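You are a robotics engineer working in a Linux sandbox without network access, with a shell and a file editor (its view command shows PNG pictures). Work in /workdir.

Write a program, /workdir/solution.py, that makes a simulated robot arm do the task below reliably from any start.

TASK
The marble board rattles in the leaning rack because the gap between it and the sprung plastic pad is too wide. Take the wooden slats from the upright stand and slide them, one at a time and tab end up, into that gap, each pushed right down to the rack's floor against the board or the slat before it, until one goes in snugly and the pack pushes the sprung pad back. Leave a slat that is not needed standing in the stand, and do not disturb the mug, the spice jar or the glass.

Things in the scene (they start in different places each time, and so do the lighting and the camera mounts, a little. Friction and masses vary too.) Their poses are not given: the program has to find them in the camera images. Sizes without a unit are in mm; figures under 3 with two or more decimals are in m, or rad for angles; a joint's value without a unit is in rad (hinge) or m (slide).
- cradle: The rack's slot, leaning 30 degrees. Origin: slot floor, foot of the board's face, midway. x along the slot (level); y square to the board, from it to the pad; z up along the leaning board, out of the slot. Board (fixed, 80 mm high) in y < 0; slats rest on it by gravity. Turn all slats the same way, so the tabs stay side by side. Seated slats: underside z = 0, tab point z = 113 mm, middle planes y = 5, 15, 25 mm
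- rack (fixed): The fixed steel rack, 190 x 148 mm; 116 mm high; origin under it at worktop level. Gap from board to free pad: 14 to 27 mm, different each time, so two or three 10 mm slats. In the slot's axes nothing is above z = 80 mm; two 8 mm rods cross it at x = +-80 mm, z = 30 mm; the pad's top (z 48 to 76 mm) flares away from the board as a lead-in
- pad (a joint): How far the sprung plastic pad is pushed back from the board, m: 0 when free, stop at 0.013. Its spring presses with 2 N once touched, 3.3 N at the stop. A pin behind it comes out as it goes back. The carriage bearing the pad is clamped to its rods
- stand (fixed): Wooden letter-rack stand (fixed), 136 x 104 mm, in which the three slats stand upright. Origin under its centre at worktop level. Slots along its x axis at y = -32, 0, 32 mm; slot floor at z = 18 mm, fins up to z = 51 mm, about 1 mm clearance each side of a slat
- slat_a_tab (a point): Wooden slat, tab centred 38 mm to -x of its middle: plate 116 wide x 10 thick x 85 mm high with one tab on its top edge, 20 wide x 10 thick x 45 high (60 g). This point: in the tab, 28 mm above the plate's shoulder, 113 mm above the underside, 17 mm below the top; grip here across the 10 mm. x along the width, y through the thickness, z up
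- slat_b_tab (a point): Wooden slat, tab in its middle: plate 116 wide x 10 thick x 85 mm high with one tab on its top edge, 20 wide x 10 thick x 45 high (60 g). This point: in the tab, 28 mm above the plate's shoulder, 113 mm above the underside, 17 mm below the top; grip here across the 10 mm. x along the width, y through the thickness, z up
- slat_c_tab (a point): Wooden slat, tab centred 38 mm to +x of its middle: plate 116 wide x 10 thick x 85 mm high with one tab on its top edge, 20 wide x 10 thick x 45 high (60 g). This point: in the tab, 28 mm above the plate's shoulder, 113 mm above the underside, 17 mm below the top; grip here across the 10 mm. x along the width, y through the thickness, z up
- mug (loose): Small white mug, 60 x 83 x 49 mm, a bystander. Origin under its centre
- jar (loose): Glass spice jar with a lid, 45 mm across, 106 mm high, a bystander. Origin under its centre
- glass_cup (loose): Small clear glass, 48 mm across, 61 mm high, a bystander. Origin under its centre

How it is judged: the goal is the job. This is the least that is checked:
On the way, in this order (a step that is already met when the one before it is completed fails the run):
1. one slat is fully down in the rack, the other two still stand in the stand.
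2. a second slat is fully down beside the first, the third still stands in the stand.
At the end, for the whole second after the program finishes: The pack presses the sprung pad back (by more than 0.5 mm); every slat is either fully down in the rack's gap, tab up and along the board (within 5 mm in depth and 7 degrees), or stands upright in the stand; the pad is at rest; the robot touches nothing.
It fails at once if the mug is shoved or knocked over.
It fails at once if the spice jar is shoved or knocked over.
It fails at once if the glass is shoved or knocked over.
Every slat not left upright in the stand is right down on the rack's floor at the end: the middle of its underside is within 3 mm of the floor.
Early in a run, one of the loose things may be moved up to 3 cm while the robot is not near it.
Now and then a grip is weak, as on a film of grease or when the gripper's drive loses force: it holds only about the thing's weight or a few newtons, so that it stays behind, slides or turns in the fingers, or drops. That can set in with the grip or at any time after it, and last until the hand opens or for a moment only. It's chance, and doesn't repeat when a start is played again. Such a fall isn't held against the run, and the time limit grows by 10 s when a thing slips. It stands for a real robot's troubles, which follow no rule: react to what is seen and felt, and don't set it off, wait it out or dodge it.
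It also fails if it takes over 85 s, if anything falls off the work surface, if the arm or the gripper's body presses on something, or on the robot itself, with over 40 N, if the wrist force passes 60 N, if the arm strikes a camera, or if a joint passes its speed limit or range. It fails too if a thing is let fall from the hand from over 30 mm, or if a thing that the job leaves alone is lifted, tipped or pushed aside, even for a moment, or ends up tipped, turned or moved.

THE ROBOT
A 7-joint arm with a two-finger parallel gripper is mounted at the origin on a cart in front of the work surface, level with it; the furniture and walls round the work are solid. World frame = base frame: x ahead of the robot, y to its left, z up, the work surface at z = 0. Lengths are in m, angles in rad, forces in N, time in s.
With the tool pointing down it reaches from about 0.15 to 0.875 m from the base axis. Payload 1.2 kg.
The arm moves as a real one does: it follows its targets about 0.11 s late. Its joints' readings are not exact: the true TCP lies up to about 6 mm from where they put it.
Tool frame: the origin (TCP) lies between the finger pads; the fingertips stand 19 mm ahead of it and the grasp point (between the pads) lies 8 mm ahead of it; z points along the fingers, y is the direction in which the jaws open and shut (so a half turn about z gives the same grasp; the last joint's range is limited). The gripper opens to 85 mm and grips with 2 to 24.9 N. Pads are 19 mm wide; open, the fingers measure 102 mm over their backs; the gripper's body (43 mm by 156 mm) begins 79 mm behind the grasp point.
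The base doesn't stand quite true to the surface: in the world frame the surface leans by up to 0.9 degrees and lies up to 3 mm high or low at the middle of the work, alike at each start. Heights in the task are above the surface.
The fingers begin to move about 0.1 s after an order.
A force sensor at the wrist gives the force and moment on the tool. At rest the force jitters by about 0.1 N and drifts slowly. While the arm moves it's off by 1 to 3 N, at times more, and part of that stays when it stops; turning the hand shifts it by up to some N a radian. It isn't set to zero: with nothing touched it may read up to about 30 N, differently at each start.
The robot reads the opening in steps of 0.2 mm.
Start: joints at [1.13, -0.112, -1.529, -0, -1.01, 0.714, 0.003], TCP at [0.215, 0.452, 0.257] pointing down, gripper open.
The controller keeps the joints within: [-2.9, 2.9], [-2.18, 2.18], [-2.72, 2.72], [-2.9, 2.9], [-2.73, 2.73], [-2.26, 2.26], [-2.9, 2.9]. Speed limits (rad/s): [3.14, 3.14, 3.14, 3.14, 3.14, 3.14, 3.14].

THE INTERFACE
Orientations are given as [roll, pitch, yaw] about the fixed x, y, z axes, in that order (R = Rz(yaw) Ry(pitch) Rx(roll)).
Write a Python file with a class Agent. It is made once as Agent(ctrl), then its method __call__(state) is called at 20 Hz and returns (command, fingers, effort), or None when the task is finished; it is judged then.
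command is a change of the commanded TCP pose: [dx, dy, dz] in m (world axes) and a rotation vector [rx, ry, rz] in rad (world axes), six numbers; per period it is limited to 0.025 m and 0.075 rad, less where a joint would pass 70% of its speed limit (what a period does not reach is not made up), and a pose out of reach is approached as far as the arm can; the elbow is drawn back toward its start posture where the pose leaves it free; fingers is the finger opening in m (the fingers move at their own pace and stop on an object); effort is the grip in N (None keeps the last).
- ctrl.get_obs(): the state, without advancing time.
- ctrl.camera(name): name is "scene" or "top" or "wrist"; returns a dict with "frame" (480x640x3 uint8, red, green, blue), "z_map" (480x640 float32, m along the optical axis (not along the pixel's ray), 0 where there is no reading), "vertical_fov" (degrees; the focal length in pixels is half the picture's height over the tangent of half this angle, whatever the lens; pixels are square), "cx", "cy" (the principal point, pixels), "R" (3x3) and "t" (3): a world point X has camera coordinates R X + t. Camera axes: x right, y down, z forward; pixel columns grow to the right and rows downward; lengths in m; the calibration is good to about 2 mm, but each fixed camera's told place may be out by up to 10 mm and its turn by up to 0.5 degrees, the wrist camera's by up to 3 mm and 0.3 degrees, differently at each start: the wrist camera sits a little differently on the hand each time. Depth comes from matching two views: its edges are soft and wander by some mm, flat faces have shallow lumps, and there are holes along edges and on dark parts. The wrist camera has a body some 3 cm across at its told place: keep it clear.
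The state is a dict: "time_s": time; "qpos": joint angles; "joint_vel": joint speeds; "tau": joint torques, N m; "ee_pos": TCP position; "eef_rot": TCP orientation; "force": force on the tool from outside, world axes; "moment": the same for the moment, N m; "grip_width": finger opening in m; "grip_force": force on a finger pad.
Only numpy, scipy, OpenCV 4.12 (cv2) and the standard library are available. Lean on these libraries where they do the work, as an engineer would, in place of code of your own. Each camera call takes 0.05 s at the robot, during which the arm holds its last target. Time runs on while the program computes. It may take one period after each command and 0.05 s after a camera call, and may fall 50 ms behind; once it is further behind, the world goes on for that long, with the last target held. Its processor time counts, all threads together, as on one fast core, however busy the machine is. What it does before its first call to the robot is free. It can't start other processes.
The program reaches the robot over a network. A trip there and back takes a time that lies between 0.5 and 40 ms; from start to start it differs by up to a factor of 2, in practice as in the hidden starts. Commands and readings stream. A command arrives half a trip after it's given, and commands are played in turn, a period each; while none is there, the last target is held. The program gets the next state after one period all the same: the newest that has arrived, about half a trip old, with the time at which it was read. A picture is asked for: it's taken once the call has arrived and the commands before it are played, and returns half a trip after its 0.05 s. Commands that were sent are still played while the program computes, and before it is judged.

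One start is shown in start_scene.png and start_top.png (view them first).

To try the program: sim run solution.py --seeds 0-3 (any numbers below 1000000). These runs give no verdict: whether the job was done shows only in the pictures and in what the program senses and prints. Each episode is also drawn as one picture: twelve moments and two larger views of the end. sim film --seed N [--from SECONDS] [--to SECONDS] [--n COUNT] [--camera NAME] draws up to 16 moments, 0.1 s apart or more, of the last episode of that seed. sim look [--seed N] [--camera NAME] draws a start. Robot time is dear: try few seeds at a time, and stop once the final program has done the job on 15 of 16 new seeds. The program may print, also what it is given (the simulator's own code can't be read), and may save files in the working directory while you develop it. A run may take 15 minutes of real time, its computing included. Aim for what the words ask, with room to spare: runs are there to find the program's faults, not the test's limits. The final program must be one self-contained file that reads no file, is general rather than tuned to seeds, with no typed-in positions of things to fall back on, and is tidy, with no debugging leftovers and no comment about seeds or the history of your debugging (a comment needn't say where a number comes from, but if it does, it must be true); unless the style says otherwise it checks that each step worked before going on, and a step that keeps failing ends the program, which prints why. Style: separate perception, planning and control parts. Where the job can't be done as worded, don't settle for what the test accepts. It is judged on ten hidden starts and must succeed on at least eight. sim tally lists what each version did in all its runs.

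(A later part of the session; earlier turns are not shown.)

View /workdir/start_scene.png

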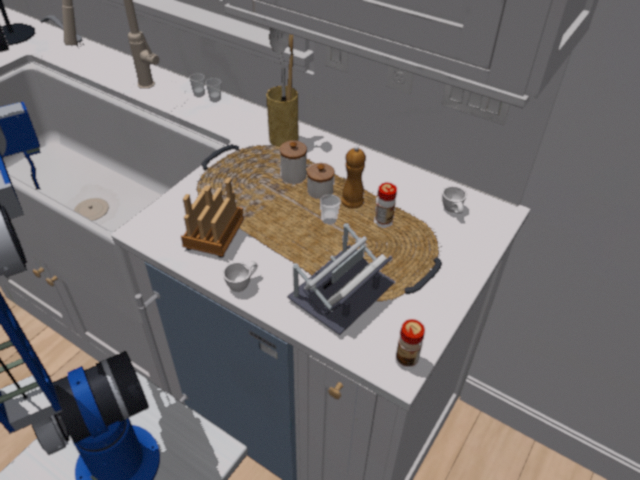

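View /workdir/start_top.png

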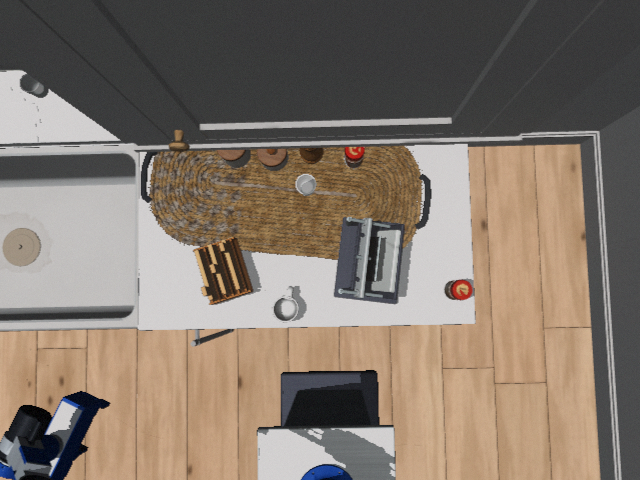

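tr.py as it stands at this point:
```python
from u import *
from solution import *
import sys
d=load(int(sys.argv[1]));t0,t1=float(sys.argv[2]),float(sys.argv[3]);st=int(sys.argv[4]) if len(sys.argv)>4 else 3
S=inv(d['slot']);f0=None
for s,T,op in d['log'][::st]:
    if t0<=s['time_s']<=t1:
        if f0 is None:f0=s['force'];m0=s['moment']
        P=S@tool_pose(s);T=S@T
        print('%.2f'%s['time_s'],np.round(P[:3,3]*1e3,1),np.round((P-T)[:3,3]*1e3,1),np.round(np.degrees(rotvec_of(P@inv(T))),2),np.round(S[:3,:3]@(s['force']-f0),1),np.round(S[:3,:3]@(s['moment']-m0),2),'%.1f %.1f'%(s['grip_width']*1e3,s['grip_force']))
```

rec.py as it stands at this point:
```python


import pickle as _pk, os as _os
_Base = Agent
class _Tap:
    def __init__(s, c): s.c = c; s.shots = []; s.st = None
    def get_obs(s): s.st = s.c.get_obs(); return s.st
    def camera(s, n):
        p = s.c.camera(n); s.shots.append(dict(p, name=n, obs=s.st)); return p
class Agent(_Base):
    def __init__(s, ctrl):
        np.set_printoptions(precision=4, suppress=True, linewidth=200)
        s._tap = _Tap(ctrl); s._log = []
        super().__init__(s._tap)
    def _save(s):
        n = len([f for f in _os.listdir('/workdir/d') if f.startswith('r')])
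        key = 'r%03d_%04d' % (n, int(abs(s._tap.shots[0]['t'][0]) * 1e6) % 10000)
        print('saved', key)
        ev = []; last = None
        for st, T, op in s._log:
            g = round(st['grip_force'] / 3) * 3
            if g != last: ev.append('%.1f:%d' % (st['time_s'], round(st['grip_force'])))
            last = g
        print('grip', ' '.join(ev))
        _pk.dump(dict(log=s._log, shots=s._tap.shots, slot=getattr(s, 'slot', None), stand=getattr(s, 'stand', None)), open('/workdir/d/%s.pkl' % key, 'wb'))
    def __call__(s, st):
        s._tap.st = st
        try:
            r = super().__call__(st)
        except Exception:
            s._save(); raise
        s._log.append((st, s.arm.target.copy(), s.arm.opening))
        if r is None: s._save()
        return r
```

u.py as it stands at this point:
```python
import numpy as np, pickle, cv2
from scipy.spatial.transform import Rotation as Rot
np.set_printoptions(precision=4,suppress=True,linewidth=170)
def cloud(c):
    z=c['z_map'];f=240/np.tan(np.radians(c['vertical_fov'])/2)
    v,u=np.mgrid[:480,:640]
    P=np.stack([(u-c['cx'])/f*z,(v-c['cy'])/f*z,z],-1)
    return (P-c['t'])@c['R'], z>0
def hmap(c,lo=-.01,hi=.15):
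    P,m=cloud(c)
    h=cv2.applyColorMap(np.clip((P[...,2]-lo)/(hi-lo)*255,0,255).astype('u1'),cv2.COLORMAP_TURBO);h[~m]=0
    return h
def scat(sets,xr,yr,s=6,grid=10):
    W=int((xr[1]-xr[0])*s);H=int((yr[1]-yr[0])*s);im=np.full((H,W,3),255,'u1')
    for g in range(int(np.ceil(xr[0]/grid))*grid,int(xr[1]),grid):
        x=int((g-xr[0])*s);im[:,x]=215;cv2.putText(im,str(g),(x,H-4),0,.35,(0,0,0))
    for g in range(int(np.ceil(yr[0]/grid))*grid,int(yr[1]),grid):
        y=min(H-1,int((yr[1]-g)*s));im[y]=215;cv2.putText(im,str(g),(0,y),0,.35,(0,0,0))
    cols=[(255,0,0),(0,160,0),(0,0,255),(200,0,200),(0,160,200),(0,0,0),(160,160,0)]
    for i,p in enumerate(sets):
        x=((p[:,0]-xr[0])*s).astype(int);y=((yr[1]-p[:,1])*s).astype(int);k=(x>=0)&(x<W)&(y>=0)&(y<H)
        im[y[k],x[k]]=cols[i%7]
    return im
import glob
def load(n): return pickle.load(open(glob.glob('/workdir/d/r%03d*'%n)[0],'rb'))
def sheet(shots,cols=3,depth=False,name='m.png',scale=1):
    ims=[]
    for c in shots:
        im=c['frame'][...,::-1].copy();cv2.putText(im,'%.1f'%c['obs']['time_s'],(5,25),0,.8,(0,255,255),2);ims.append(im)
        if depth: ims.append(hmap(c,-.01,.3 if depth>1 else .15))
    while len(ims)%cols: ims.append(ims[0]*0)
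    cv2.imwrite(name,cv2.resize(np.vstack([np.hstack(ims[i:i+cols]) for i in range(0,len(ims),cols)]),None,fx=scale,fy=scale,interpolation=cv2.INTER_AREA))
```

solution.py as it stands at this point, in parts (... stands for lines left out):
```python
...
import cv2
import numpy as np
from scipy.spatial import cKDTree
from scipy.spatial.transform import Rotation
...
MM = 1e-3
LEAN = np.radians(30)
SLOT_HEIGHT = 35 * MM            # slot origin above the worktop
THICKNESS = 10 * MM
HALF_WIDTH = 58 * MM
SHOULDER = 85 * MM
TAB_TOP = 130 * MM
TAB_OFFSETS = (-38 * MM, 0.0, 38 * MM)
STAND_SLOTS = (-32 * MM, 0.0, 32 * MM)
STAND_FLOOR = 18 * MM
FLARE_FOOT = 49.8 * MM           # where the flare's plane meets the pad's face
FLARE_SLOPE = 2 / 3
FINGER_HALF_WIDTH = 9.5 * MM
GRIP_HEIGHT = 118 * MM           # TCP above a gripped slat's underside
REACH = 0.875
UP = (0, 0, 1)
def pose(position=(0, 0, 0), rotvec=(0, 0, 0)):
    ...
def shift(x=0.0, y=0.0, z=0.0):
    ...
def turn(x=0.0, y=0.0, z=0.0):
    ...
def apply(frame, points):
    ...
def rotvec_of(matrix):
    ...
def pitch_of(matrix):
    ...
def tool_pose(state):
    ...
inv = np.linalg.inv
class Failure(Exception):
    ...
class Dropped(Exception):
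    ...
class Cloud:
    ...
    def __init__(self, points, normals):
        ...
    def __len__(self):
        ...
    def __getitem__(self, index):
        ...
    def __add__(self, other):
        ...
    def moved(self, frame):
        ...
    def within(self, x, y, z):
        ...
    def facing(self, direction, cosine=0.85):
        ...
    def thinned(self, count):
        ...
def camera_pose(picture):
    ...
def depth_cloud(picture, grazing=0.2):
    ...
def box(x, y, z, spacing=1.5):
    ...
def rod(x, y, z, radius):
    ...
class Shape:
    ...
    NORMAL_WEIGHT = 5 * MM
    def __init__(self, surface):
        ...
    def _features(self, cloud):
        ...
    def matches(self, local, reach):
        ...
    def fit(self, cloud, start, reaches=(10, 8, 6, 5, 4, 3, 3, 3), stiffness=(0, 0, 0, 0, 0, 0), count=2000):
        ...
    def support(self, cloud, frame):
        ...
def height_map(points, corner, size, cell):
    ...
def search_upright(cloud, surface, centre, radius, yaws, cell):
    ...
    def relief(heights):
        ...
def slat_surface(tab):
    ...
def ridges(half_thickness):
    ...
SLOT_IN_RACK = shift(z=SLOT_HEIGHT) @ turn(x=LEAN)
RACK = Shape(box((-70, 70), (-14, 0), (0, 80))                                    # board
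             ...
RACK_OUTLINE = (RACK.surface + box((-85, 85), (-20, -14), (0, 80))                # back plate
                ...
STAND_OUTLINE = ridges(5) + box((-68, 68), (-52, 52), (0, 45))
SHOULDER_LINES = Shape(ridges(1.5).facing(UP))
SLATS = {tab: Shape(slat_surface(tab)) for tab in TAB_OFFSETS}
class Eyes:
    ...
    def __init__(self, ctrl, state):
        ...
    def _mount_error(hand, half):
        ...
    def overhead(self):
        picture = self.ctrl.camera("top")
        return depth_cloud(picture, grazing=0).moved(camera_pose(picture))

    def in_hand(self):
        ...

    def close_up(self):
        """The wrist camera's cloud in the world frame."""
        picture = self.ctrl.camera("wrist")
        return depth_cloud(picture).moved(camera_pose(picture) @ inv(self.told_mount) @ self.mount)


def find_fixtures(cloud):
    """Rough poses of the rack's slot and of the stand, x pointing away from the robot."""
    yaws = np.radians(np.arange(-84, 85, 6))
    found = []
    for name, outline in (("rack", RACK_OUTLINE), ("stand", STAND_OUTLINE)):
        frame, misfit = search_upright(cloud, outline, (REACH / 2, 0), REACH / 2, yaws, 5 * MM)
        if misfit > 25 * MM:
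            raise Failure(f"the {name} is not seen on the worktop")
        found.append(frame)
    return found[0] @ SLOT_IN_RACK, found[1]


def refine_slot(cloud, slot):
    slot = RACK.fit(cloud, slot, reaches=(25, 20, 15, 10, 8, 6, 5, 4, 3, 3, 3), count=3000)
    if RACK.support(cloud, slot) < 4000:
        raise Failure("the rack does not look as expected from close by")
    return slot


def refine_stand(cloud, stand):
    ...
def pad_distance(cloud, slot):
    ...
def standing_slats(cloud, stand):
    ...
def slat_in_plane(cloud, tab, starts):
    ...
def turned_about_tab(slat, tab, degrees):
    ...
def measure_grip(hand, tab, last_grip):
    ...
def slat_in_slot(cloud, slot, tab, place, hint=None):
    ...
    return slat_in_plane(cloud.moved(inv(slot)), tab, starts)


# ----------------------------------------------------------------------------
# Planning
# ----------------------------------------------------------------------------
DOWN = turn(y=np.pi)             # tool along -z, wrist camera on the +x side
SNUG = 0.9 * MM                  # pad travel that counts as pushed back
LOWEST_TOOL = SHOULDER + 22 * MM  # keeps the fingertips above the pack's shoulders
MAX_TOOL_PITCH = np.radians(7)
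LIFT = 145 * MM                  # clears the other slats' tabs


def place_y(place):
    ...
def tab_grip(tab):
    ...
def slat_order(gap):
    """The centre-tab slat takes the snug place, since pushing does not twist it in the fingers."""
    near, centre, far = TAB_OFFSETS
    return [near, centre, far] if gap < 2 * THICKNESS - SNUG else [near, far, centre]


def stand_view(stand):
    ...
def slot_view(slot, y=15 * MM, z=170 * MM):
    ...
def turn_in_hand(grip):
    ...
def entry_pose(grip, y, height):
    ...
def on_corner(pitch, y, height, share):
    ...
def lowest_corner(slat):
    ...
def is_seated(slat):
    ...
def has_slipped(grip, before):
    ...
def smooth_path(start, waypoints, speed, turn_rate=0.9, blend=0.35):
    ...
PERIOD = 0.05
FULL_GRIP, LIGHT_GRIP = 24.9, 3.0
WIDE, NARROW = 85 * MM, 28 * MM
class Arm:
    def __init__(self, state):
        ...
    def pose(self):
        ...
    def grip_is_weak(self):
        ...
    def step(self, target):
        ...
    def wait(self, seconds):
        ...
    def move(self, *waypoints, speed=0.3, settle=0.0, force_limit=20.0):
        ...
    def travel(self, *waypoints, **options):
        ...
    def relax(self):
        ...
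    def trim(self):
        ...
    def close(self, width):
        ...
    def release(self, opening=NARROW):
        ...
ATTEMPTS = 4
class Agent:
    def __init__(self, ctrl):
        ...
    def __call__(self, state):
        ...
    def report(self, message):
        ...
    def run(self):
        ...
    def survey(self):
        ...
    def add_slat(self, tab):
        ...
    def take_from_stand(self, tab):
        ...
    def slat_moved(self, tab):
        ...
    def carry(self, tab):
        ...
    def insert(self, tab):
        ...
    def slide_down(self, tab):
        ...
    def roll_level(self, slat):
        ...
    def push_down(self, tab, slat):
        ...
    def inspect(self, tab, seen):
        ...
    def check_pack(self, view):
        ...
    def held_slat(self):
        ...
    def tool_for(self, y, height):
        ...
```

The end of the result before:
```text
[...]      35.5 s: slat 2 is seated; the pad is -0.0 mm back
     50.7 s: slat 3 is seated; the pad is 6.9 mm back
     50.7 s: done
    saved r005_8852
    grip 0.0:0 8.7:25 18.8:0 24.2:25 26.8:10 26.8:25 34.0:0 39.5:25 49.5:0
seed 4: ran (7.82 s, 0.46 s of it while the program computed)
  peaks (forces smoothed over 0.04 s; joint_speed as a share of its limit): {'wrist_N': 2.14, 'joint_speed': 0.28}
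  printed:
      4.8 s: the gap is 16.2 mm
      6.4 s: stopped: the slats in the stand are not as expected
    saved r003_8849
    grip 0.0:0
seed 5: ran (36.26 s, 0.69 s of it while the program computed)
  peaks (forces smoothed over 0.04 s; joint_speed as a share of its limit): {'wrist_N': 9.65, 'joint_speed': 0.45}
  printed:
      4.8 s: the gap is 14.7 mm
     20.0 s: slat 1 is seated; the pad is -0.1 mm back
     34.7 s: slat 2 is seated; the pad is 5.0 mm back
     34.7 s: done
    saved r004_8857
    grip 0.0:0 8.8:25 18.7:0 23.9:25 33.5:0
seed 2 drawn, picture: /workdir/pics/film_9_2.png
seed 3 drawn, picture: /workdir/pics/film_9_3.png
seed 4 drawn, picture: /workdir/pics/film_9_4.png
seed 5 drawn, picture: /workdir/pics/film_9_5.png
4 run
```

```bash
cd /workdir; rm d/r005* d/r006*; python3 - <<'E'
s=open('/workdir/rec.py').read()
s=s.replace("shots=s._tap.shots,","shots=[dict(p, frame=cv2.imencode('.jpg', p['frame'])[1], z_map=np.clip(p['z_map'] * 2e4, 0, 65535).astype('u2')) for p in s._tap.shots],")
s=s.replace("""        n = len([f for f in _os.listdir('/workdir/d') if f.startswith('r')])
        key = 'r%03d_%04d' % (n, int(abs(s._tap.shots[0]['t'][0]) * 1e6) % 10000)
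""","""        n = 1 + max(int(f[1:4]) for f in _os.listdir('/workdir/d') if f.startswith('r'))
        key = 'r%03d_%04d' % (n, int(abs(s._tap.shots[0]['t'][0]) * 1e6) % 10000)
""")
open('/workdir/rec.py','w').write(s)
s=open('u.py').read()
s=s.replace("def load(n): return pickle.load(open(glob.glob('/workdir/d/r%03d*'%n)[0],'rb'))","""def load(n):
    d=pickle.load(open(glob.glob('/workdir/d/r%03d*'%n)[0],'rb'))
    for p in d['shots']:
        if p['z_map'].dtype=='u2': p['z_map']=(p['z_map']/2e4).astype('f4');p['frame']=cv2.imdecode(p['frame'],1)
    return d""")
open('u.py','w').write(s)
E
python3 -c "
from u import *
from solution import *
d=load(3);sheet([d['shots'][1],d['shots'][-1]],2,1);print(d['stand'],np.degrees(rotvec_of(d['stand'])))
p=d['shots'][1];c=depth_cloud(p,0).moved(camera_pose(p));print(search_upright(c,STAND_OUTLINE,(.44,0),.44,np.radians(np.arange(-84,85,6)),.005))
"
```

View /workdir/m.png

```text
[[ 0.9872  0.1596 -0.0082  0.5611]
 [-0.1581  0.983   0.0931 -0.1293]
 [ 0.0229 -0.0906  0.9956 -0.0023]
 [ 0.      0.      0.      1.    ]] [-5.2935 -0.8944 -9.1534]
(array([[ 0.9781,  0.2079,  0.    ,  0.555 ],
       [-0.2079,  0.9781, -0.    , -0.115 ],
       [-0.    ,  0.    ,  1.    ,  0.    ],
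       [ 0.    ,  0.    ,  0.    ,  1.    ]]), np.float32(0.01897556))
```

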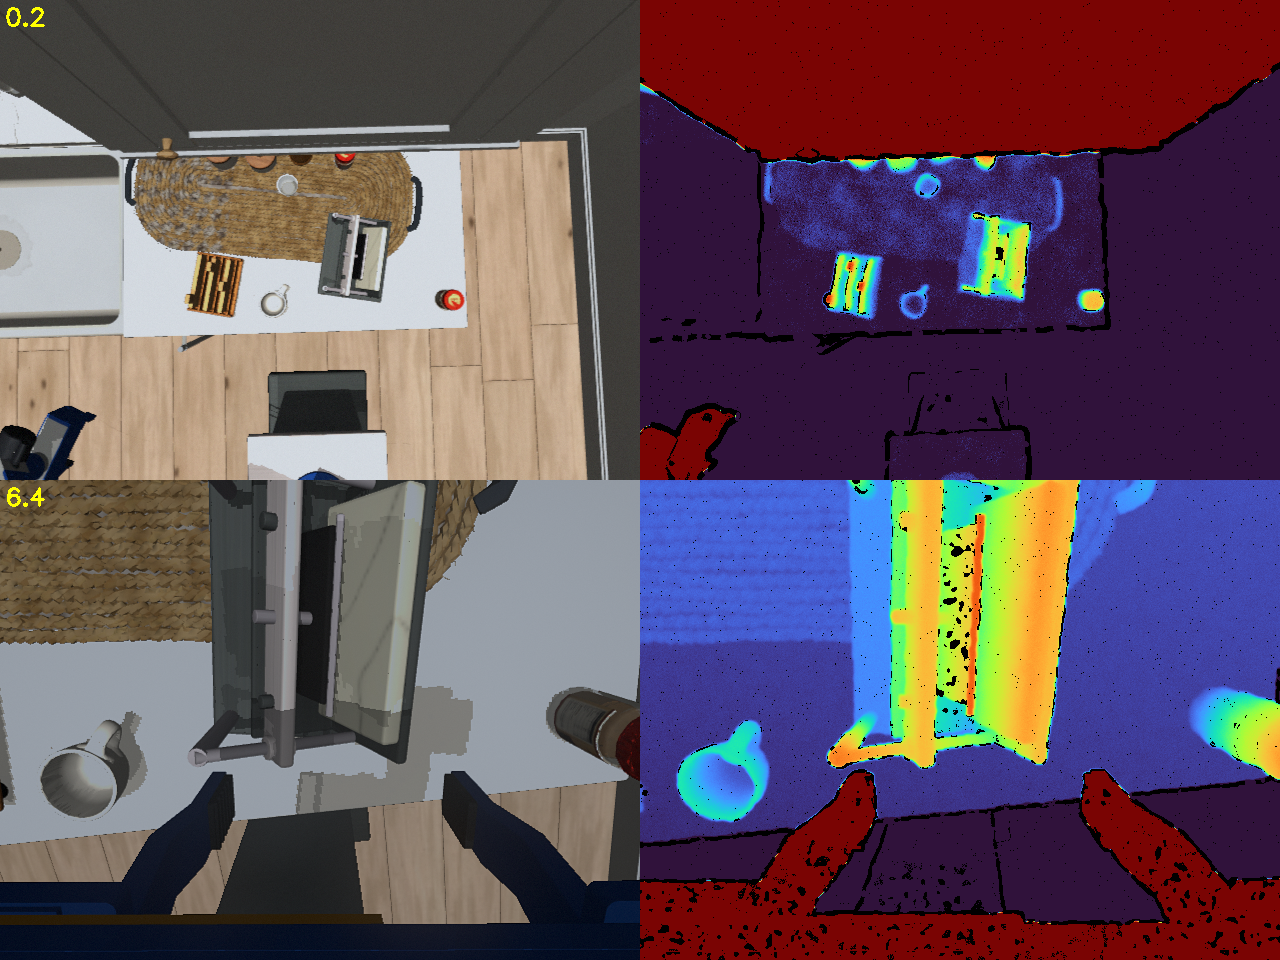

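```bash
cd /workdir; python3 - <<'E'
s=open('solution.py').read()
a=s.index('def find_fixtures');b=s.index('def refine_slot')
s=s[:a]+'''def levelled(cloud):
    """An overhead cloud with its heights taken from the worktop, since the camera's told pose is out."""
    points = cloud.within((0, REACH / MM), (-400, 400), (-35, 35)).facing(UP, 0.7).points
    terms = np.c_[points[:, :2], np.ones(len(points))]
    plane = np.array([0, 0, np.median(points[:, 2])])
    for band in (12 * MM, 8 * MM, 6 * MM):
        flat = np.abs(points[:, 2] - terms @ plane) < band
        plane = np.linalg.lstsq(terms[flat], points[flat, 2], rcond=None)[0]
    return Cloud(cloud.points - np.outer(cloud.points[:, :2] @ plane[:2] + plane[2], UP), cloud.normals)


def find_fixtures(cloud):
    """Rough poses of the rack's slot and of the stand, x pointing away from the robot."""
    yaws = np.radians(np.arange(-84, 85, 6))
    found = []
    for name, outline in (("rack", RACK_OUTLINE), ("stand", STAND_OUTLINE)):
        frame, misfit = search_upright(cloud, outline, (REACH / 2, 0), REACH / 2, yaws, 5 * MM)
        if misfit > 28 * MM:
            raise Failure(f"the {name} is not seen on the worktop")
        found.append(frame)
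        cloud = cloud[np.abs(apply(inv(frame), cloud.points)[:, :2]).max(axis=1) > 105 * MM]
    return found[0] @ SLOT_IN_RACK, found[1]


'''+s[b:]
s=s.replace("return depth_cloud(picture, grazing=0).moved(camera_pose(picture))","return levelled(depth_cloud(picture, grazing=0).moved(camera_pose(picture)))")
s=s.replace("SNUG = 0.9 * MM ","SNUG = 0.7 * MM ").replace("gap < 2 * THICKNESS - SNUG","gap < 2 * THICKNESS - SNUG / 2")
open('solution.py','w').write(s)
E
cat > a5.py <<'E'
from u import *
from solution import *
import sys
for n in map(int,sys.argv[1:]):
    d=load(n);p=[s for s in d['shots'] if s['name']=='top'][0];c=levelled(depth_cloud(p,0).moved(camera_pose(p)))
    y=np.radians(np.arange(-84,85,6))
    r,e=search_upright(c,RACK_OUTLINE,(.44,0),.44,y,.005);c2=c[np.abs(apply(inv(r),c.points)[:,:2]).max(1)>.105]
    _,e1=search_upright(c2,RACK_OUTLINE,(.44,0),.44,y,.005)
    s,e2=search_upright(c2,STAND_OUTLINE,(.44,0),.44,y,.005);c3=c2[np.abs(apply(inv(s),c2.points)[:,:2]).max(1)>.105]
    _,e3=search_upright(c3,STAND_OUTLINE,(.44,0),.44,y,.005)
    print(n,np.array([e,e1,e2,e3])*1e3,d['slot'][:2,3],(r[:2,3]-d['slot'][:2,3])*1e3,d['stand'][:2,3],(s[:2,3]-d['stand'][:2,3])*1e3,np.degrees([rotvec_of(d['slot']@inv(SLOT_IN_RACK))[2],rotvec_of(d['stand'])[2],rotvec_of(s)[2]]))
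E
python3 a5.py 1 2 3 4; cat solution.py rec.py > dev.py; sim run dev.py --seeds 4,6-10
```

```text
1 [11.1664 33.6765 17.4486 47.0202] [ 0.5375 -0.1244] [-2.5037 -0.6418] [0.5161 0.2592] [-1.0512 -4.172 ] [-10.6876   7.9716  12.    ]
2 [13.1425 33.9992 17.0122 48.8698] [ 0.5302 -0.0797] [-15.1617   9.6574] [0.4899 0.2292] [-14.9302  10.7906] [10.543  -2.9159 -6.    ]
3 [11.7466 34.1306 17.1858 45.6807] [ 0.5562 -0.1078] [-16.1943   2.8271] [ 0.5611 -0.1293] [-66.0876 359.3498] [ -9.1473  -9.1534 -12.    ]
4 [12.0722 33.4587 14.9851 45.8021] [ 0.5479 -0.0893] [-7.8885 -0.6975] [0.4766 0.2255] [-6.589 -0.549] [ -4.9827 -15.891  -18.    ]
seed 4: ran (36.45 s, 0.8 s of it while the program computed)
  peaks (forces smoothed over 0.04 s; joint_speed as a share of its limit): {'wrist_N': 8.86, 'joint_speed': 0.37}
  printed:
      4.8 s: the gap is 16.3 mm
     19.9 s: slat 1 is seated; the pad is 0.0 mm back
     34.9 s: slat 2 is seated; the pad is 3.5 mm back
     34.9 s: done
    saved r005_8849
    grip 0.0:0 8.8:25 18.7:0 23.9:25 33.6:0
seed 6: ran (52.53 s, 0.97 s of it while the program computed)
  peaks (forces smoothed over 0.04 s; joint_speed as a share of its limit): {'wrist_N': 8.16, 'joint_speed': 0.35}
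  printed:
      4.7 s: the gap is 25.6 mm
     20.1 s: slat 1 is seated; the pad is -0.0 mm back
     35.7 s: slat 2 is seated; the pad is -0.1 mm back
     50.9 s: slat 3 is seated; the pad is 4.8 mm back
     50.9 s: done
    saved r007_8851
    grip 0.0:0 8.7:25 18.8:0 24.3:25 34.2:0 39.7:25 49.6:0
seed 7: ran (35.58 s, 0.8 s of it while the program computed)
  peaks (forces smoothed over 0.04 s; joint_speed as a share of its limit): {'wrist_N': 8.9, 'joint_speed': 0.36}
  printed:
      4.4 s: the gap is 17.3 mm
     19.1 s: slat 1 is seated; the pad is 0.1 mm back
     34.0 s: slat 2 is seated; the pad is 3.1 mm back
     34.0 s: done
    saved r006_8850
    grip 0.0:0 8.1:25 17.8:0 23.0:25 32.8:0
seed 8: ran (51.4 s, 0.93 s of it while the program computed)
  peaks (forces smoothed over 0.04 s; joint_speed as a share of its limit): {'wrist_N': 7.65, 'joint_speed': 0.43}
  printed:
      4.6 s: the gap is 22.8 mm
     19.8 s: slat 1 is seated; the pad is -0.0 mm back
     35.0 s: slat 2 is seated; the pad is -0.1 mm back
     49.7 s: slat 3 is seated; the pad is 7.4 mm back
     49.7 s: done
    saved r008_8858
    grip 0.0:0 8.5:25 18.6:0 23.9:25 33.5:0 38.8:25 48.5:0
seed 9: ran (41.54 s, 0.8 s of it while the program computed)
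  peaks (forces smoothed over 0.04 s; joint_speed as a share of its limit): {'wrist_N': 7.2, 'joint_speed': 0.32}
  printed:
      4.5 s: the gap is 18.1 mm
     19.8 s: slat 1 is seated; the pad is 0.1 mm back
     24.6 s: the slat moved in the fingers: held at 119 mm, turned -3 degrees
     25.6 s: the grip is not sound; gripping again
     40.0 s: slat 2 is seated; the pad is 2.1 mm back
     40.0 s: done
    saved r010_8854
    grip 0.0:0 8.5:25 18.6:0 23.8:25 24.0:10 24.1:7 24.3:25 25.8:0 28.7:25 38.7:0
seed 10: ran (35.68 s, 0.72 s of it while the program computed)
  peaks (forces smoothed over 0.04 s; joint_speed as a share of its limit): {'wrist_N': 9.33, 'joint_speed': 0.36}
  printed:
      4.4 s: the gap is 15.9 mm
     19.1 s: slat 1 is seated; the pad is 0.0 mm back
     34.1 s: slat 2 is seated; the pad is 4.0 mm back
     34.1 s: done
    saved r009_8850
    grip 0.0:0 8.1:25 17.8:0 23.1:25 32.9:0
seed 4 drawn, picture: /workdir/pics/film_15_4.png
seed 6 drawn, picture: /workdir/pics/film_15_6.png
seed 7 drawn, picture: /workdir/pics/film_15_7.png
seed 8 drawn, picture: /workdir/pics/film_15_8.png
seed 9 drawn, picture: /workdir/pics/film_15_9.png
seed 10 drawn, picture: /workdir/pics/film_15_10.png
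6 run
```

View /workdir/pics/film_15_6.png

```bash
cd /workdir; cat > a6.py <<'E'
from u import *
from solution import *
import sys
class C:
    def __init__(s,sh): s.p=sh[0]
    def camera(s,n): return s.p
def eyes(d):
    c=C(d['shots']);return c,Eyes(c,d['shots'][0]['obs'])
if __name__=='__main__':
  for n in map(int,sys.argv[1:]):
    d=load(n);c,e=eyes(d);c.p=d['shots'][-1];v=e.close_up()
    out=[]
    for k in range(3):
        for tab in TAB_OFFSETS:
            s=slat_in_slot(v,d['slot'],tab,k)
            if s is not None: out.append((k,tab,np.round(s[[0,2],3]*1e3,1),round(np.degrees(pitch_of(s)),1),SLATS[tab].support(v,d['slot']@s)))
    print(n,(e.mount-e.told_mount)[:3,3]*1e3);[print('   ',*o) for o in out]
E
python3 a6.py 7 8 10; python3 tr.py 7 39 51 4;  python3 tr.py 10 23.6 26 1
```

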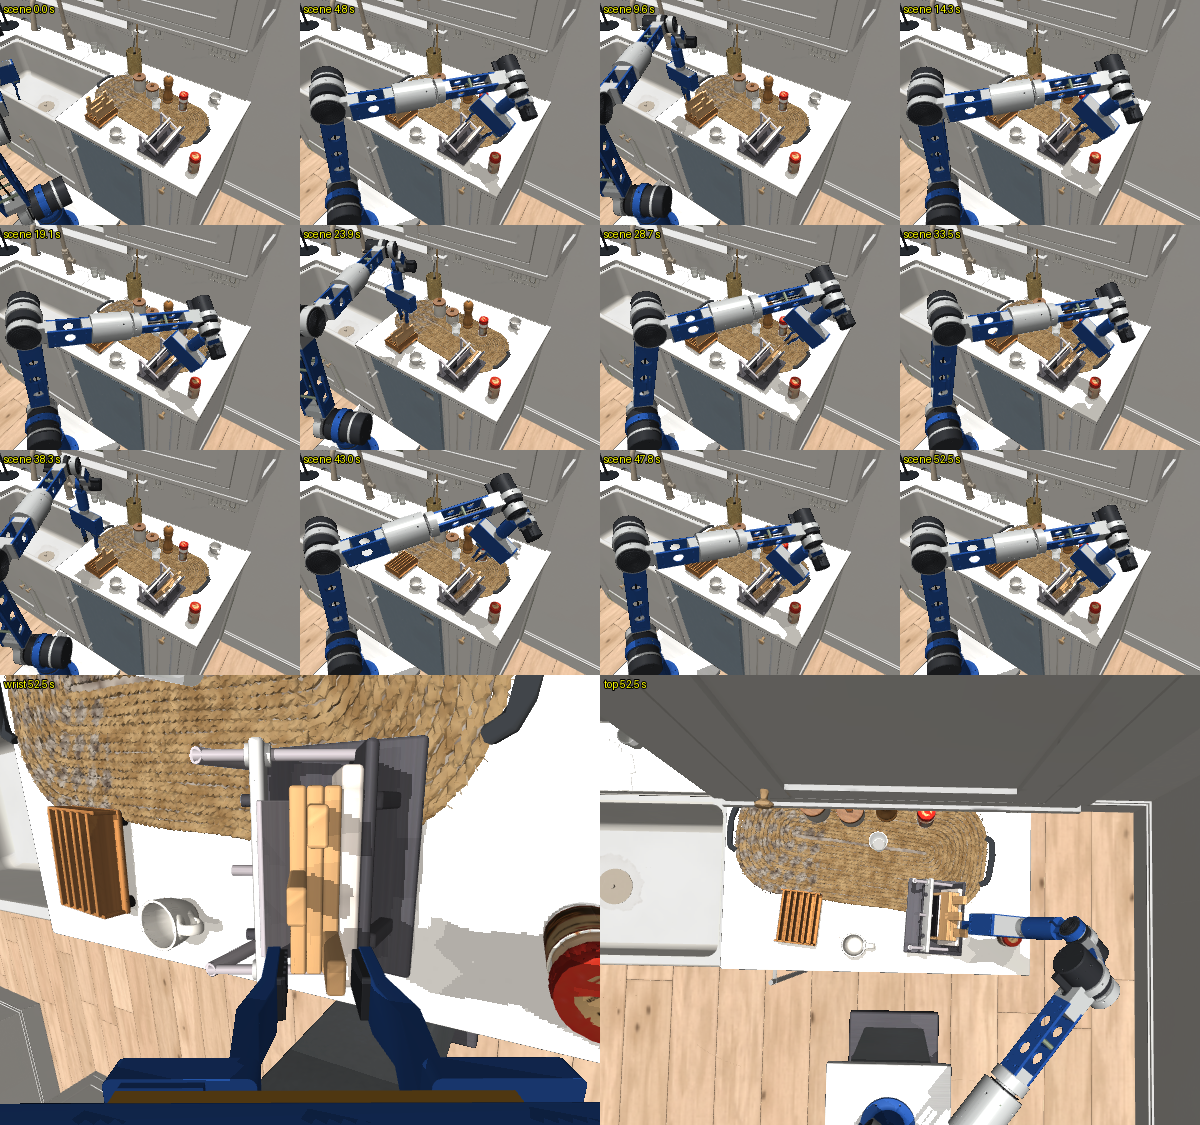

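```text
7 [1.0257 2.0381 0.    ]
    0 -0.038 [0.3 0.1] 0.0 1371
    0 0.0 [5.9 0.1] 0.1 987
    0 0.038 [8.4 0.1] 0.1 990
    1 -0.038 [ 5.4 -0.1] -0.0 1255
    1 0.0 [ 5.4 -0.1] -0.0 1246
    1 0.038 [ 2.2 -0. ] 0.0 1529
    2 -0.038 [33.4 -0.5] 2.0 815
    2 0.0 [0.  0.2] -0.0 1195
    2 0.038 [5.1 0.1] -0.0 938
8 [0.4064 0.1478 0.    ]
    0 -0.038 [0.2 0. ] 0.1 1422
    0 0.0 [-1.5 -0. ] 0.1 1033
    0 0.038 [ 8.2 -0. ] 0.1 1033
    1 -0.038 [ 5.6 -0.1] 0.1 1294
    1 0.0 [ 5.6 -0.1] 0.1 1268
    1 0.038 [ 2.2 -0.1] 0.0 1541
    2 -0.038 [31.7 -0.6] 2.5 773
    2 0.0 [0.5 0.2] -0.0 1176
    2 0.038 [5.7 0.1] 0.0 883
10 [1.1635 2.3363 0.    ]
    0 -0.038 [ 0.4 -0. ] -0.0 1419
    0 0.0 [-1.4 -0.1] -0.0 1019
    0 0.038 [ 8.3 -0.1] -0.0 1019
    1 -0.038 [36.6 -0.4] 0.7 1097
    1 0.0 [-0.  -0.1] 0.1 1311
    1 0.038 [ 5.5 -0.1] 0.1 998
39.02 [-25.9 343.  -66. ] [-0.9  7.2  9.1] [0.07 0.22 0.09] [0. 0. 0.] [0. 0. 0.] 28.0 0.0
39.22 [-26.2 337.2 -76.7] [-1.1  1.9 -0.6] [0.06 0.21 0.17] [-0.4 -1.1  1.7] [-0.02 -0.02 -0.01] 28.0 0.0
39.42 [-25.8 337.6 -77.3] [-0.8  2.4 -1.2] [0.08 0.15 0.29] [-1.1 -0.8  1.8] [-0.02 -0.02  0.  ] 28.0 0.0
39.62 [-26.  337.6 -77.5] [-0.9  2.3 -1.5] [0.07 0.17 0.31] [-1.  -1.   1.8] [-0.02 -0.01 -0.  ] 20.0 0.0
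39.82 [-25.8 336.1 -76.8] [-0.7  0.7 -0.8] [-0.23  0.25  0.51] [-0.7 -1.1  2.4] [-0.25 -0.06  0.  ] 9.8 24.8
40.07 [-25.8 336.1 -76.8] [-0.8 -3.2 -7.7] [-0.18  0.27  0.45] [ 0.3 -2.   2.5] [-0.39 -0.13  0.07] 9.8 24.8
40.27 [-28.8 339.6 -71. ] [ -3.8  -4.4 -10.1] [-0.19  0.66  0.11] [-1.1 -1.6  2.1] [-0.19  0.03  0.02] 9.8 24.8
40.47 [-27.  344.5 -62.8] [-2.   0.3 -2.4] [-0.11  0.36  0.25] [-1.1 -2.9  1.6] [-0.49  0.06  0.05] 9.8 24.8
40.78 [-26.7 345.3 -61.7] [-1.8 -2.4 -7.5] [-0.08  0.3   0.24] [-0.7 -3.5  1.3] [-0.64  0.07  0.05] 9.8 24.8
40.98 [-26.9 353.6 -47.9] [ -2.  -15.4 -30.8] [-0.05  0.33  0.15] [ 0.5 -3.4  2.6] [-0.53  0.06  0.02] 9.8 24.7
41.18 [-26.  384.9  -9.2] [ -1.3  -8.3 -35.3] [0.7  0.03 0.59] [ 0.4 -2.1  0.5] [-0.09 -0.06  0.01] 9.8 24.8
41.38 [-25.4 407.4  32.5] [ -2.2  21.1 -28.2] [-0.58 -0.14  0.77] [0.1 0.9 0.9] [ 0.06  0.02 -0.02] 9.8 24.8
41.58 [-23.1 386.7  67.1] [ -3.   42.7 -18.4] [-2.12 -0.06  0.69] [-0.8  0.2  1.7] [-0.05 -0.02  0.02] 9.8 24.8
41.78 [-18.8 342.2  93.2] [ -1.8  41.6 -16.8] [-2.5  -0.2   0.59] [-0.2  0.1  4.1] [-0.11 -0.04  0.04] 9.8 24.8
41.98 [-14.3 294.6 119.9] [ -0.4  37.4 -14.6] [-2.74 -0.47  0.26] [-1.1 -2.3  1.1] [-0.21 -0.02  0.06] 9.8 24.8
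42.18 [-11.1 251.4 145.7] [ -0.4  37.7 -13.4] [-2.87 -0.7   0.36] [ 1.  -1.8  1.2] [-0.29 -0.05  0.07] 9.8 24.8
42.38 [ -8.7 206.2 167.8] [ -1.1  35.9 -15.8] [-3.   -0.7   0.24] [ 1.2 -1.1  1. ] [-0.36 -0.06  0.09] 9.8 24.8
42.58 [ -5.5 162.4 192.3] [ -1.   35.6 -15.8] [-3.12 -0.73  0.21] [-0.7 -2.3 -0.1] [-0.44 -0.07  0.11] 9.8 24.8
42.78 [ -2.6 118.8 216.7] [ -1.2  34.4 -15.3] [-3.13 -0.69  0.18] [ 0.1 -0.8  0. ] [-0.53 -0.08  0.12] 9.8 24.8
42.98 [  0.1  78.5 238.5] [ 0.2 13.2 -4.4] [-1.6  -0.71  0.2 ] [-1.  -1.9  1.4] [-0.66 -0.1   0.14] 9.8 24.8
43.18 [ -0.1  67.5 243.6] [-0.1  2.5  0.6] [-0.28 -0.38  0.35] [-0.7 -1.   0.8] [-0.64 -0.11  0.14] 9.8 24.8
43.43 [ -0.4  67.4 242.2] [-0.4  8.   3.7] [-0.04 -0.14  0.44] [-0.2 -0.9  1. ] [-0.63 -0.12  0.14] 9.8 24.8
43.63 [  1.4  60.9 234.9] [ 1.3 19.2 10.7] [-0.08 -0.11  0.82] [-1.3 -1.   1.1] [-0.62 -0.1   0.15] 9.8 24.8
43.83 [ -0.2  40.4 219.2] [-0.3 11.9  5.7] [0.03 0.02 0.47] [0.1 0.1 0.2] [-0.64 -0.1   0.15] 9.8 24.8
44.03 [ -1.7  27.9 212.7] [-1.8  0.4  0. ] [ 0.05 -0.09  0.09] [-0.1 -1.5  1.1] [-0.64 -0.14  0.14] 9.8 24.8
44.23 [ -1.2  28.7 211.9] [-1.3  1.2 -0.8] [ 0.04 -0.05  0.26] [-0.2 -1.   1. ] [-0.62 -0.11  0.14] 9.8 24.8
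44.43 [ -1.   29.2 211.6] [-0.   0.   0.1] [ 0. -0.  0.] [-0.6 -1.   0.7] [-0.64 -0.1   0.14] 9.8 24.8
44.68 [ -0.7  29.4 210.9] [-0.   0.7  4.3] [-0.   -0.02  0.12] [-0.4 -1.5  0.9] [-0.64 -0.12  0.14] 9.8 24.8
44.88 [ -0.9  28.3 203.9] [-0.8  0.7  7.2] [0.08 0.02 0.11] [-0.4 -1.2  1.4] [-0.63 -0.12  0.14] 9.8 24.8
45.08 [ -0.1  27.7 193.6] [-0.2  1.9  5.7] [0.06 0.08 0.06] [-0.6 -0.9  0.8] [-0.63 -0.11  0.15] 9.8 24.8
45.28 [  0.4  27.5 185.8] [0.3 2.2 0.1] [0.04 0.15 0.16] [-0.  -1.4  0.7] [-0.64 -0.12  0.14] 9.8 24.8
45.54 [  0.5  27.  185. ] [ 0.4  1.7 -0.4] [0.   0.11 0.17] [-1.2 -1.   1.3] [-0.63 -0.1   0.15] 9.8 24.8
45.74 [ -0.1  25.6 184.4] [-0.2  0.3  4.7] [0.04 0.04 0.04] [-0.7  0.5  1.5] [-0.45 -0.13  0.18] 9.8 24.8
45.94 [  0.2  25.7 176.4] [0.2 0.4 4.6] [0.07 0.13 0.05] [-0.2 -0.4  0.5] [-0.51 -0.14  0.18] 9.8 24.8
46.14 [ -0.1  25.4 170.1] [-0.1  0.1  5.6] [0.14 0.07 0.02] [-1.   2.4  5.2] [-0.07 -0.11  0.24] 9.8 24.8
46.34 [  0.3  25.8 162.7] [ 0.2  0.5 -0. ] [0.02 0.08 0.05] [-1.4 -0.7  2.1] [-0.54 -0.07  0.19] 9.8 24.8
46.59 [  0.3  25.8 161.6] [0.3 0.5 1.8] [0.01 0.05 0.05] [-0.4  0.1  2.5] [-0.46 -0.13  0.19] 9.8 24.8
46.79 [  0.   25.7 157.1] [0.  0.4 6.8] [0.01 0.01 0.04] [-0.5 -0.1  3.1] [-0.43 -0.12  0.21] 9.8 24.8
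46.99 [ -0.2  25.7 147.5] [-0.2  0.4  4.2] [0.03 0.05 0.03] [-0.  -0.4  3.1] [-0.44 -0.13  0.2 ] 9.8 24.8
47.19 [ -0.3  25.7 142.6] [-0.2  0.4 -0.1] [0.03 0.08 0.03] [-0.7 -0.4  2.2] [-0.46 -0.11  0.21] 9.8 24.8
47.44 [ -0.2  25.7 141.9] [-0.2  0.4  4.2] [0.01 0.07 0.03] [-0.6  0.4  2.6] [-0.39 -0.08  0.2 ] 9.8 24.8
47.64 [  0.1  25.7 134.9] [0.1 0.4 6.9] [-0.    0.04  0.04] [-0.6  0.7  3.1] [-0.37 -0.12  0.2 ] 9.8 24.8
47.84 [ -0.1  25.7 125.9] [-0.1  0.4  2.1] [0.01 0.06 0.03] [0.3 1.1 2.1] [-0.43 -0.13  0.22] 9.8 24.8
48.10 [ -0.1  25.7 123.5] [-0.1  0.4  0.2] [0.01 0.05 0.03] [-0.6  0.3  3. ] [-0.44 -0.1   0.21] 9.8 24.8
48.30 [ -0.   25.7 122.6] [-0.   0.4  1.9] [0.01 0.03 0.03] [-0.9  0.3  2.9] [-0.44 -0.1   0.2 ] 9.8 24.8
48.50 [  0.1  25.7 119.9] [0.  0.4 2.2] [-0.01  0.    0.04] [-1.1  0.8  2.9] [-0.47 -0.1   0.22] 9.8 24.8
48.70 [  0.2  25.7 117.9] [0.1 0.4 3.1] [ 0.01 -0.05  0.02] [-1.   1.5  5.7] [-0.33 -0.02  0.22] 9.8 24.8
48.90 [  0.1  25.6 117.8] [0.  0.3 4.2] [ 0.19 -0.16 -0.06] [-0.1  2.6  8.3] [-0.06 -0.14  0.23] 9.8 24.8
49.10 [  0.1  25.5 117.8] [0.  0.2 4.2] [ 0.17 -0.17 -0.05] [-0.4  2.9  8.7] [-0.03 -0.07  0.24] 9.8 24.8
49.35 [  0.1  25.6 117.8] [-0.  0.  0.] [ 0.02 -0.03 -0.01] [-0.2  2.   6.4] [-0.18 -0.06  0.24] 9.8 24.8
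49.55 [  0.1  25.6 117.9] [-0.  0.  0.] [ 0.05 -0.08 -0.02] [-0.6  1.4  5.9] [-0.27 -0.    0.23] 9.8 24.8
49.75 [ -0.3  25.5 117.3] [-0.4 -0.1 -0.5] [ 0.01 -0.   -0.06] [-1.  -0.5  1.8] [-0.54 -0.08  0.14] 26.5 0.0
49.95 [ -0.8  25.7 117.2] [-0.9  0.2 -9.6] [ 0.07  0.09 -0.07] [-0.6 -0.9  1.3] [-0.56 -0.12  0.15] 28.0 0.0
50.15 [ -0.7  27.9 131. ] [  1.7   3.7 -22.5] [0.17 0.3  0.17] [-0.4 -1.   1.5] [-0.56 -0.11  0.13] 28.0 0.0
50.35 [ -5.9  22.7 156.8] [ 11.1   6.2 -11.5] [0.16 0.06 0.02] [ 0.3 -1.2  1.5] [-0.57 -0.13  0.13] 28.0 0.0
50.55 [-18.8  12.1 172. ] [ 1.2 -2.9  1.9] [-0.17 -0.25 -0.33] [-1.  -1.6  2.5] [-0.7  -0.03  0.14] 28.0 0.0
50.75 [-19.7  13.8 172.3] [ 0.3 -1.2  2.2] [-0.09 -0.16 -0.09] [-0.7 -0.9  1.7] [-0.56 -0.1   0.14] 28.0 0.0
23.62 [  -3.   385.7 -102.1] [-0.9  1.8 -1.5] [0.01 0.2  0.3 ] [0. 0. 0.] [0. 0. 0.] 25.1 0.0
23.67 [  -3.   385.7 -102.1] [-0.9  1.8 -1.6] [0.01 0.2  0.3 ] [-0.1  0.1  0.1] [-0.  0. -0.] 20.0 0.0
23.72 [  -3.   385.7 -102.1] [-0.9  1.8 -1.6] [0.  0.2 0.3] [-0.1 -0.1  0.2] [-0.01  0.   -0.  ] 14.0 0.0
23.77 [  -2.9  384.8 -101.7] [-0.8  0.9 -1.2] [-0.15  0.3   0.52] [-0.3 -1.2 -0.4] [-0.07 -0.01 -0.  ] 9.8 24.8
23.82 [  -2.8  385.  -101.9] [-0.8  1.1 -1.3] [-0.06  0.27  0.44] [-0.5 -0.4  0.2] [-0.24 -0.04  0.02] 9.8 24.8
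23.87 [  -2.9  385.  -101.8] [-0.8  1.  -1.4] [-0.07  0.28  0.44] [-0.2 -0.6  1. ] [-0.15 -0.02  0.  ] 9.8 24.8
23.97 [  -2.8  384.6 -101.7] [-0.7  0.3 -1.8] [-0.1   0.27  0.44] [-0.2 -1.2  0.2] [-0.12 -0.01 -0.01] 10.0 10.1
24.02 [  -2.8  384.7 -101.7] [-0.7 -0.3 -3.1] [-0.11  0.26  0.43] [-0.2 -0.8  0.6] [-0.21 -0.02  0.02] 10.0 7.6
24.07 [  -2.8  384.7 -101.7] [-0.7 -1.6 -5.3] [-0.11  0.25  0.41] [-0.3 -1.   0.8] [-0.16 -0.01  0.02] 10.0 7.4
24.12 [  -2.8  384.6 -101.7] [-0.7 -3.2 -8.1] [-0.11  0.24  0.38] [-0.3 -1.1  0.4] [-0.13 -0.03  0.04] 10.0 7.4
24.17 [  -2.8  384.7 -101.7] [ -0.7  -4.9 -11.2] [-0.11  0.24  0.37] [-0.1 -1.1  0.3] [-0.17 -0.04  0.05] 10.0 7.4
24.22 [  -3.7  384.8 -100.9] [ -1.6  -6.2 -13. ] [-0.15  0.36  0.26] [ 0.3 -1.8 -1.4] [-0.12 -0.03  0.05] 10.0 7.4
24.27 [ -6.  385.9 -98.7] [ -3.8  -6.1 -12.4] [-0.21  0.73  0.04] [ 0.4 -0.9 -0.8] [-0.2   0.03  0.03] 10.0 7.4
24.32 [ -6.2 387.6 -95.6] [ -4.   -4.9 -10.4] [-0.21  0.75  0.01] [-0.5 -0.9 -0.1] [-0.21  0.05  0.02] 9.8 24.9
24.37 [ -4.7 389.5 -92.5] [-2.5 -3.2 -7.6] [-0.17  0.51  0.12] [-0.1 -2.  -0.8] [-0.15 -0.01  0.03] 9.8 24.9
24.42 [ -3.8 391.2 -89.8] [-1.7 -1.6 -4.9] [-0.14  0.37  0.19] [ 0.1 -1.  -0.2] [-0.17  0.    0.04] 9.8 24.9
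24.47 [ -3.5 392.2 -88.1] [-1.3 -0.5 -3.2] [-0.12  0.31  0.22] [ 0.6 -1.5 -0.3] [-0.16  0.01  0.03] 9.8 24.9
24.52 [ -3.3 392.7 -87.2] [-1.2 -0.  -2.3] [-0.11  0.27  0.23] [ 0.  -1.3 -0.1] [-0.18 -0.01  0.03] 9.8 24.9
24.57 [ -3.2 393.  -86.8] [-1.1  0.2 -1.9] [-0.1   0.25  0.24] [ 0.3 -1.2 -0.4] [-0.17  0.    0.03] 9.8 24.9
24.62 [ -3.2 393.1 -86.6] [-1.1  0.4 -1.7] [-0.1   0.24  0.24] [-0.4 -1.5 -0.3] [-0.17  0.    0.02] 9.8 24.9
24.73 [ -3.2 393.3 -86.4] [-1.   0.8 -1.1] [-0.11  0.23  0.26] [ 0.1 -1.3  0.1] [-0.23 -0.    0.04] 9.8 24.9
24.77 [ -3.2 393.3 -86.4] [-1.   1.3 -0.3] [-0.1   0.23  0.27] [ 0.2 -1.3  0.2] [-0.27 -0.    0.05] 9.8 24.9
24.82 [ -3.2 393.4 -86.4] [-1.1  2.1  1.1] [-0.1   0.23  0.27] [ 0.1 -1.5  0. ] [-0.31 -0.02  0.07] 9.8 24.9
24.88 [ -3.2 393.4 -86.4] [-1.1  3.1  2.9] [-0.1   0.24  0.28] [ 0.  -1.6  0.1] [-0.34 -0.01  0.07] 9.8 24.9
24.93 [ -3.2 393.4 -86.4] [-1.   4.3  4.9] [-0.09  0.22  0.29] [-0.5 -1.8  0.4] [-0.4   0.07  0.04] 9.8 24.9
24.98 [ -2.6 393.5 -86.6] [-0.5  5.6  7. ] [-0.05  0.14  0.35] [-0.4 -1.4  0.9] [-0.51  0.1   0.03] 9.8 24.9
25.02 [ -2.4 393.2 -87.2] [-0.3  6.5  8.5] [-0.03  0.07  0.38] [-1.3 -1.8  1.3] [-0.58  0.22 -0.04] 9.8 24.9
25.07 [ -2.4 392.3 -88.8] [-0.3  6.7  8.7] [-0.02  0.04  0.39] [-1.1 -1.7  2. ] [-0.64  0.27 -0.06] 9.8 24.9
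25.12 [ -2.4 390.9 -91.2] [-0.3  6.2  7.7] [-0.02  0.04  0.39] [-1.  -0.9  1.7] [-0.71  0.26 -0.04] 9.8 24.9
25.18 [ -2.4 389.5 -93.8] [-0.3  5.2  6.1] [-0.02  0.05  0.38] [-1.1 -1.6  2.1] [-0.72  0.22 -0.03] 9.8 24.9
25.23 [ -2.4 388.1 -96.3] [-0.4  4.1  4.1] [-0.03  0.06  0.37] [-1.2 -2.6  0.4] [-0.76  0.19 -0.01] 9.8 24.9
25.27 [ -2.5 387.  -98.2] [-0.4  3.1  2.3] [-0.03  0.08  0.36] [-1.3 -3.3  1.6] [-0.79  0.16  0.02] 9.8 24.9
25.32 [ -2.  386.7 -98.9] [0.1 2.8 1.6] [-0.02  0.03  0.37] [-0.5 -0.8  5.4] [-0.86  0.32 -0.08] 9.8 24.9
25.38 [ -1.9 386.7 -99. ] [0.2 2.8 1.5] [-0.02  0.01  0.37] [-0.6 -0.8  5.9] [-0.92  0.33 -0.1 ] 9.8 24.9
25.43 [ -1.5 386.8 -99.3] [0. 0. 0.] [-0.  0.  0.] [-0.5 -0.9  6.7] [-0.95  0.25 -0.07] 9.8 24.9
25.48 [ -1.2 386.7 -99.4] [ 0.3 -0.  -0.2] [ 0.02 -0.04  0.02] [ 0.1 -1.3  6.7] [-0.96  0.23 -0.05] 9.8 24.9
25.52 [ -1.2 387.  -99.6] [ 0.3  0.2 -0.3] [-0.   -0.05  0.05] [ 0.5 -2.3  6.1] [-1.15  0.09 -0.02] 9.8 24.9
25.57 [ -1.2 387.3 -99.7] [ 0.2  0.5 -0.4] [-0.02 -0.05  0.09] [ 0.5 -2.8  6.3] [-1.3   0.02 -0.01] 10.0 25.0
25.62 [ -1.3 387.3 -99.7] [ 0.2  0.6 -0.5] [-0.03 -0.06  0.09] [ 0.8 -2.9  6.7] [-1.33  0.   -0.  ] 10.0 25.0
25.68 [ -1.3 387.4 -99.8] [ 0.2  0.6 -0.5] [-0.03 -0.06  0.08] [ 0.9 -3.   6.6] [-1.35 -0.02 -0.  ] 10.0 25.0
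25.73 [ -1.3 387.4 -99.8] [ 0.2  0.6 -0.5] [-0.03 -0.06  0.08] [ 0.9 -2.9  6.6] [-1.35 -0.01 -0.01] 10.0 25.0
25.77 [  -0.9  390.7 -102.1] [ 0.5  3.9 -2.9] [ 0.47 -0.13  0.24] [-0.7 -1.4  1. ] [-0.09 -0.03 -0.  ] 12.7 0.1
25.82 [  -1.4  393.4 -104. ] [ 0.1  6.6 -4.7] [ 0.67 -0.16  0.36] [ 0.  -0.7 -0.3] [-0.06 -0.05  0.01] 18.0 0.0
25.88 [  -2.9  394.8 -105. ] [-1.5  8.  -5.7] [0.62 0.08 0.47] [-0.4 -0.9  0.3] [-0.04 -0.02  0.  ] 23.8 0.0
25.93 [  -4.4  395.3 -105.4] [-2.9  8.5 -6.1] [0.53 0.36 0.55] [-0.3  0.5 -0.6] [ 0.07  0.03 -0.02] 26.5 0.0
25.98 [  -4.7  393.9 -104.8] [-3.2  6.9 -6.1] [0.33 0.45 0.53] [-0.3  0.2  0.4] [-0.02  0.02 -0.02] 27.4 0.0
```

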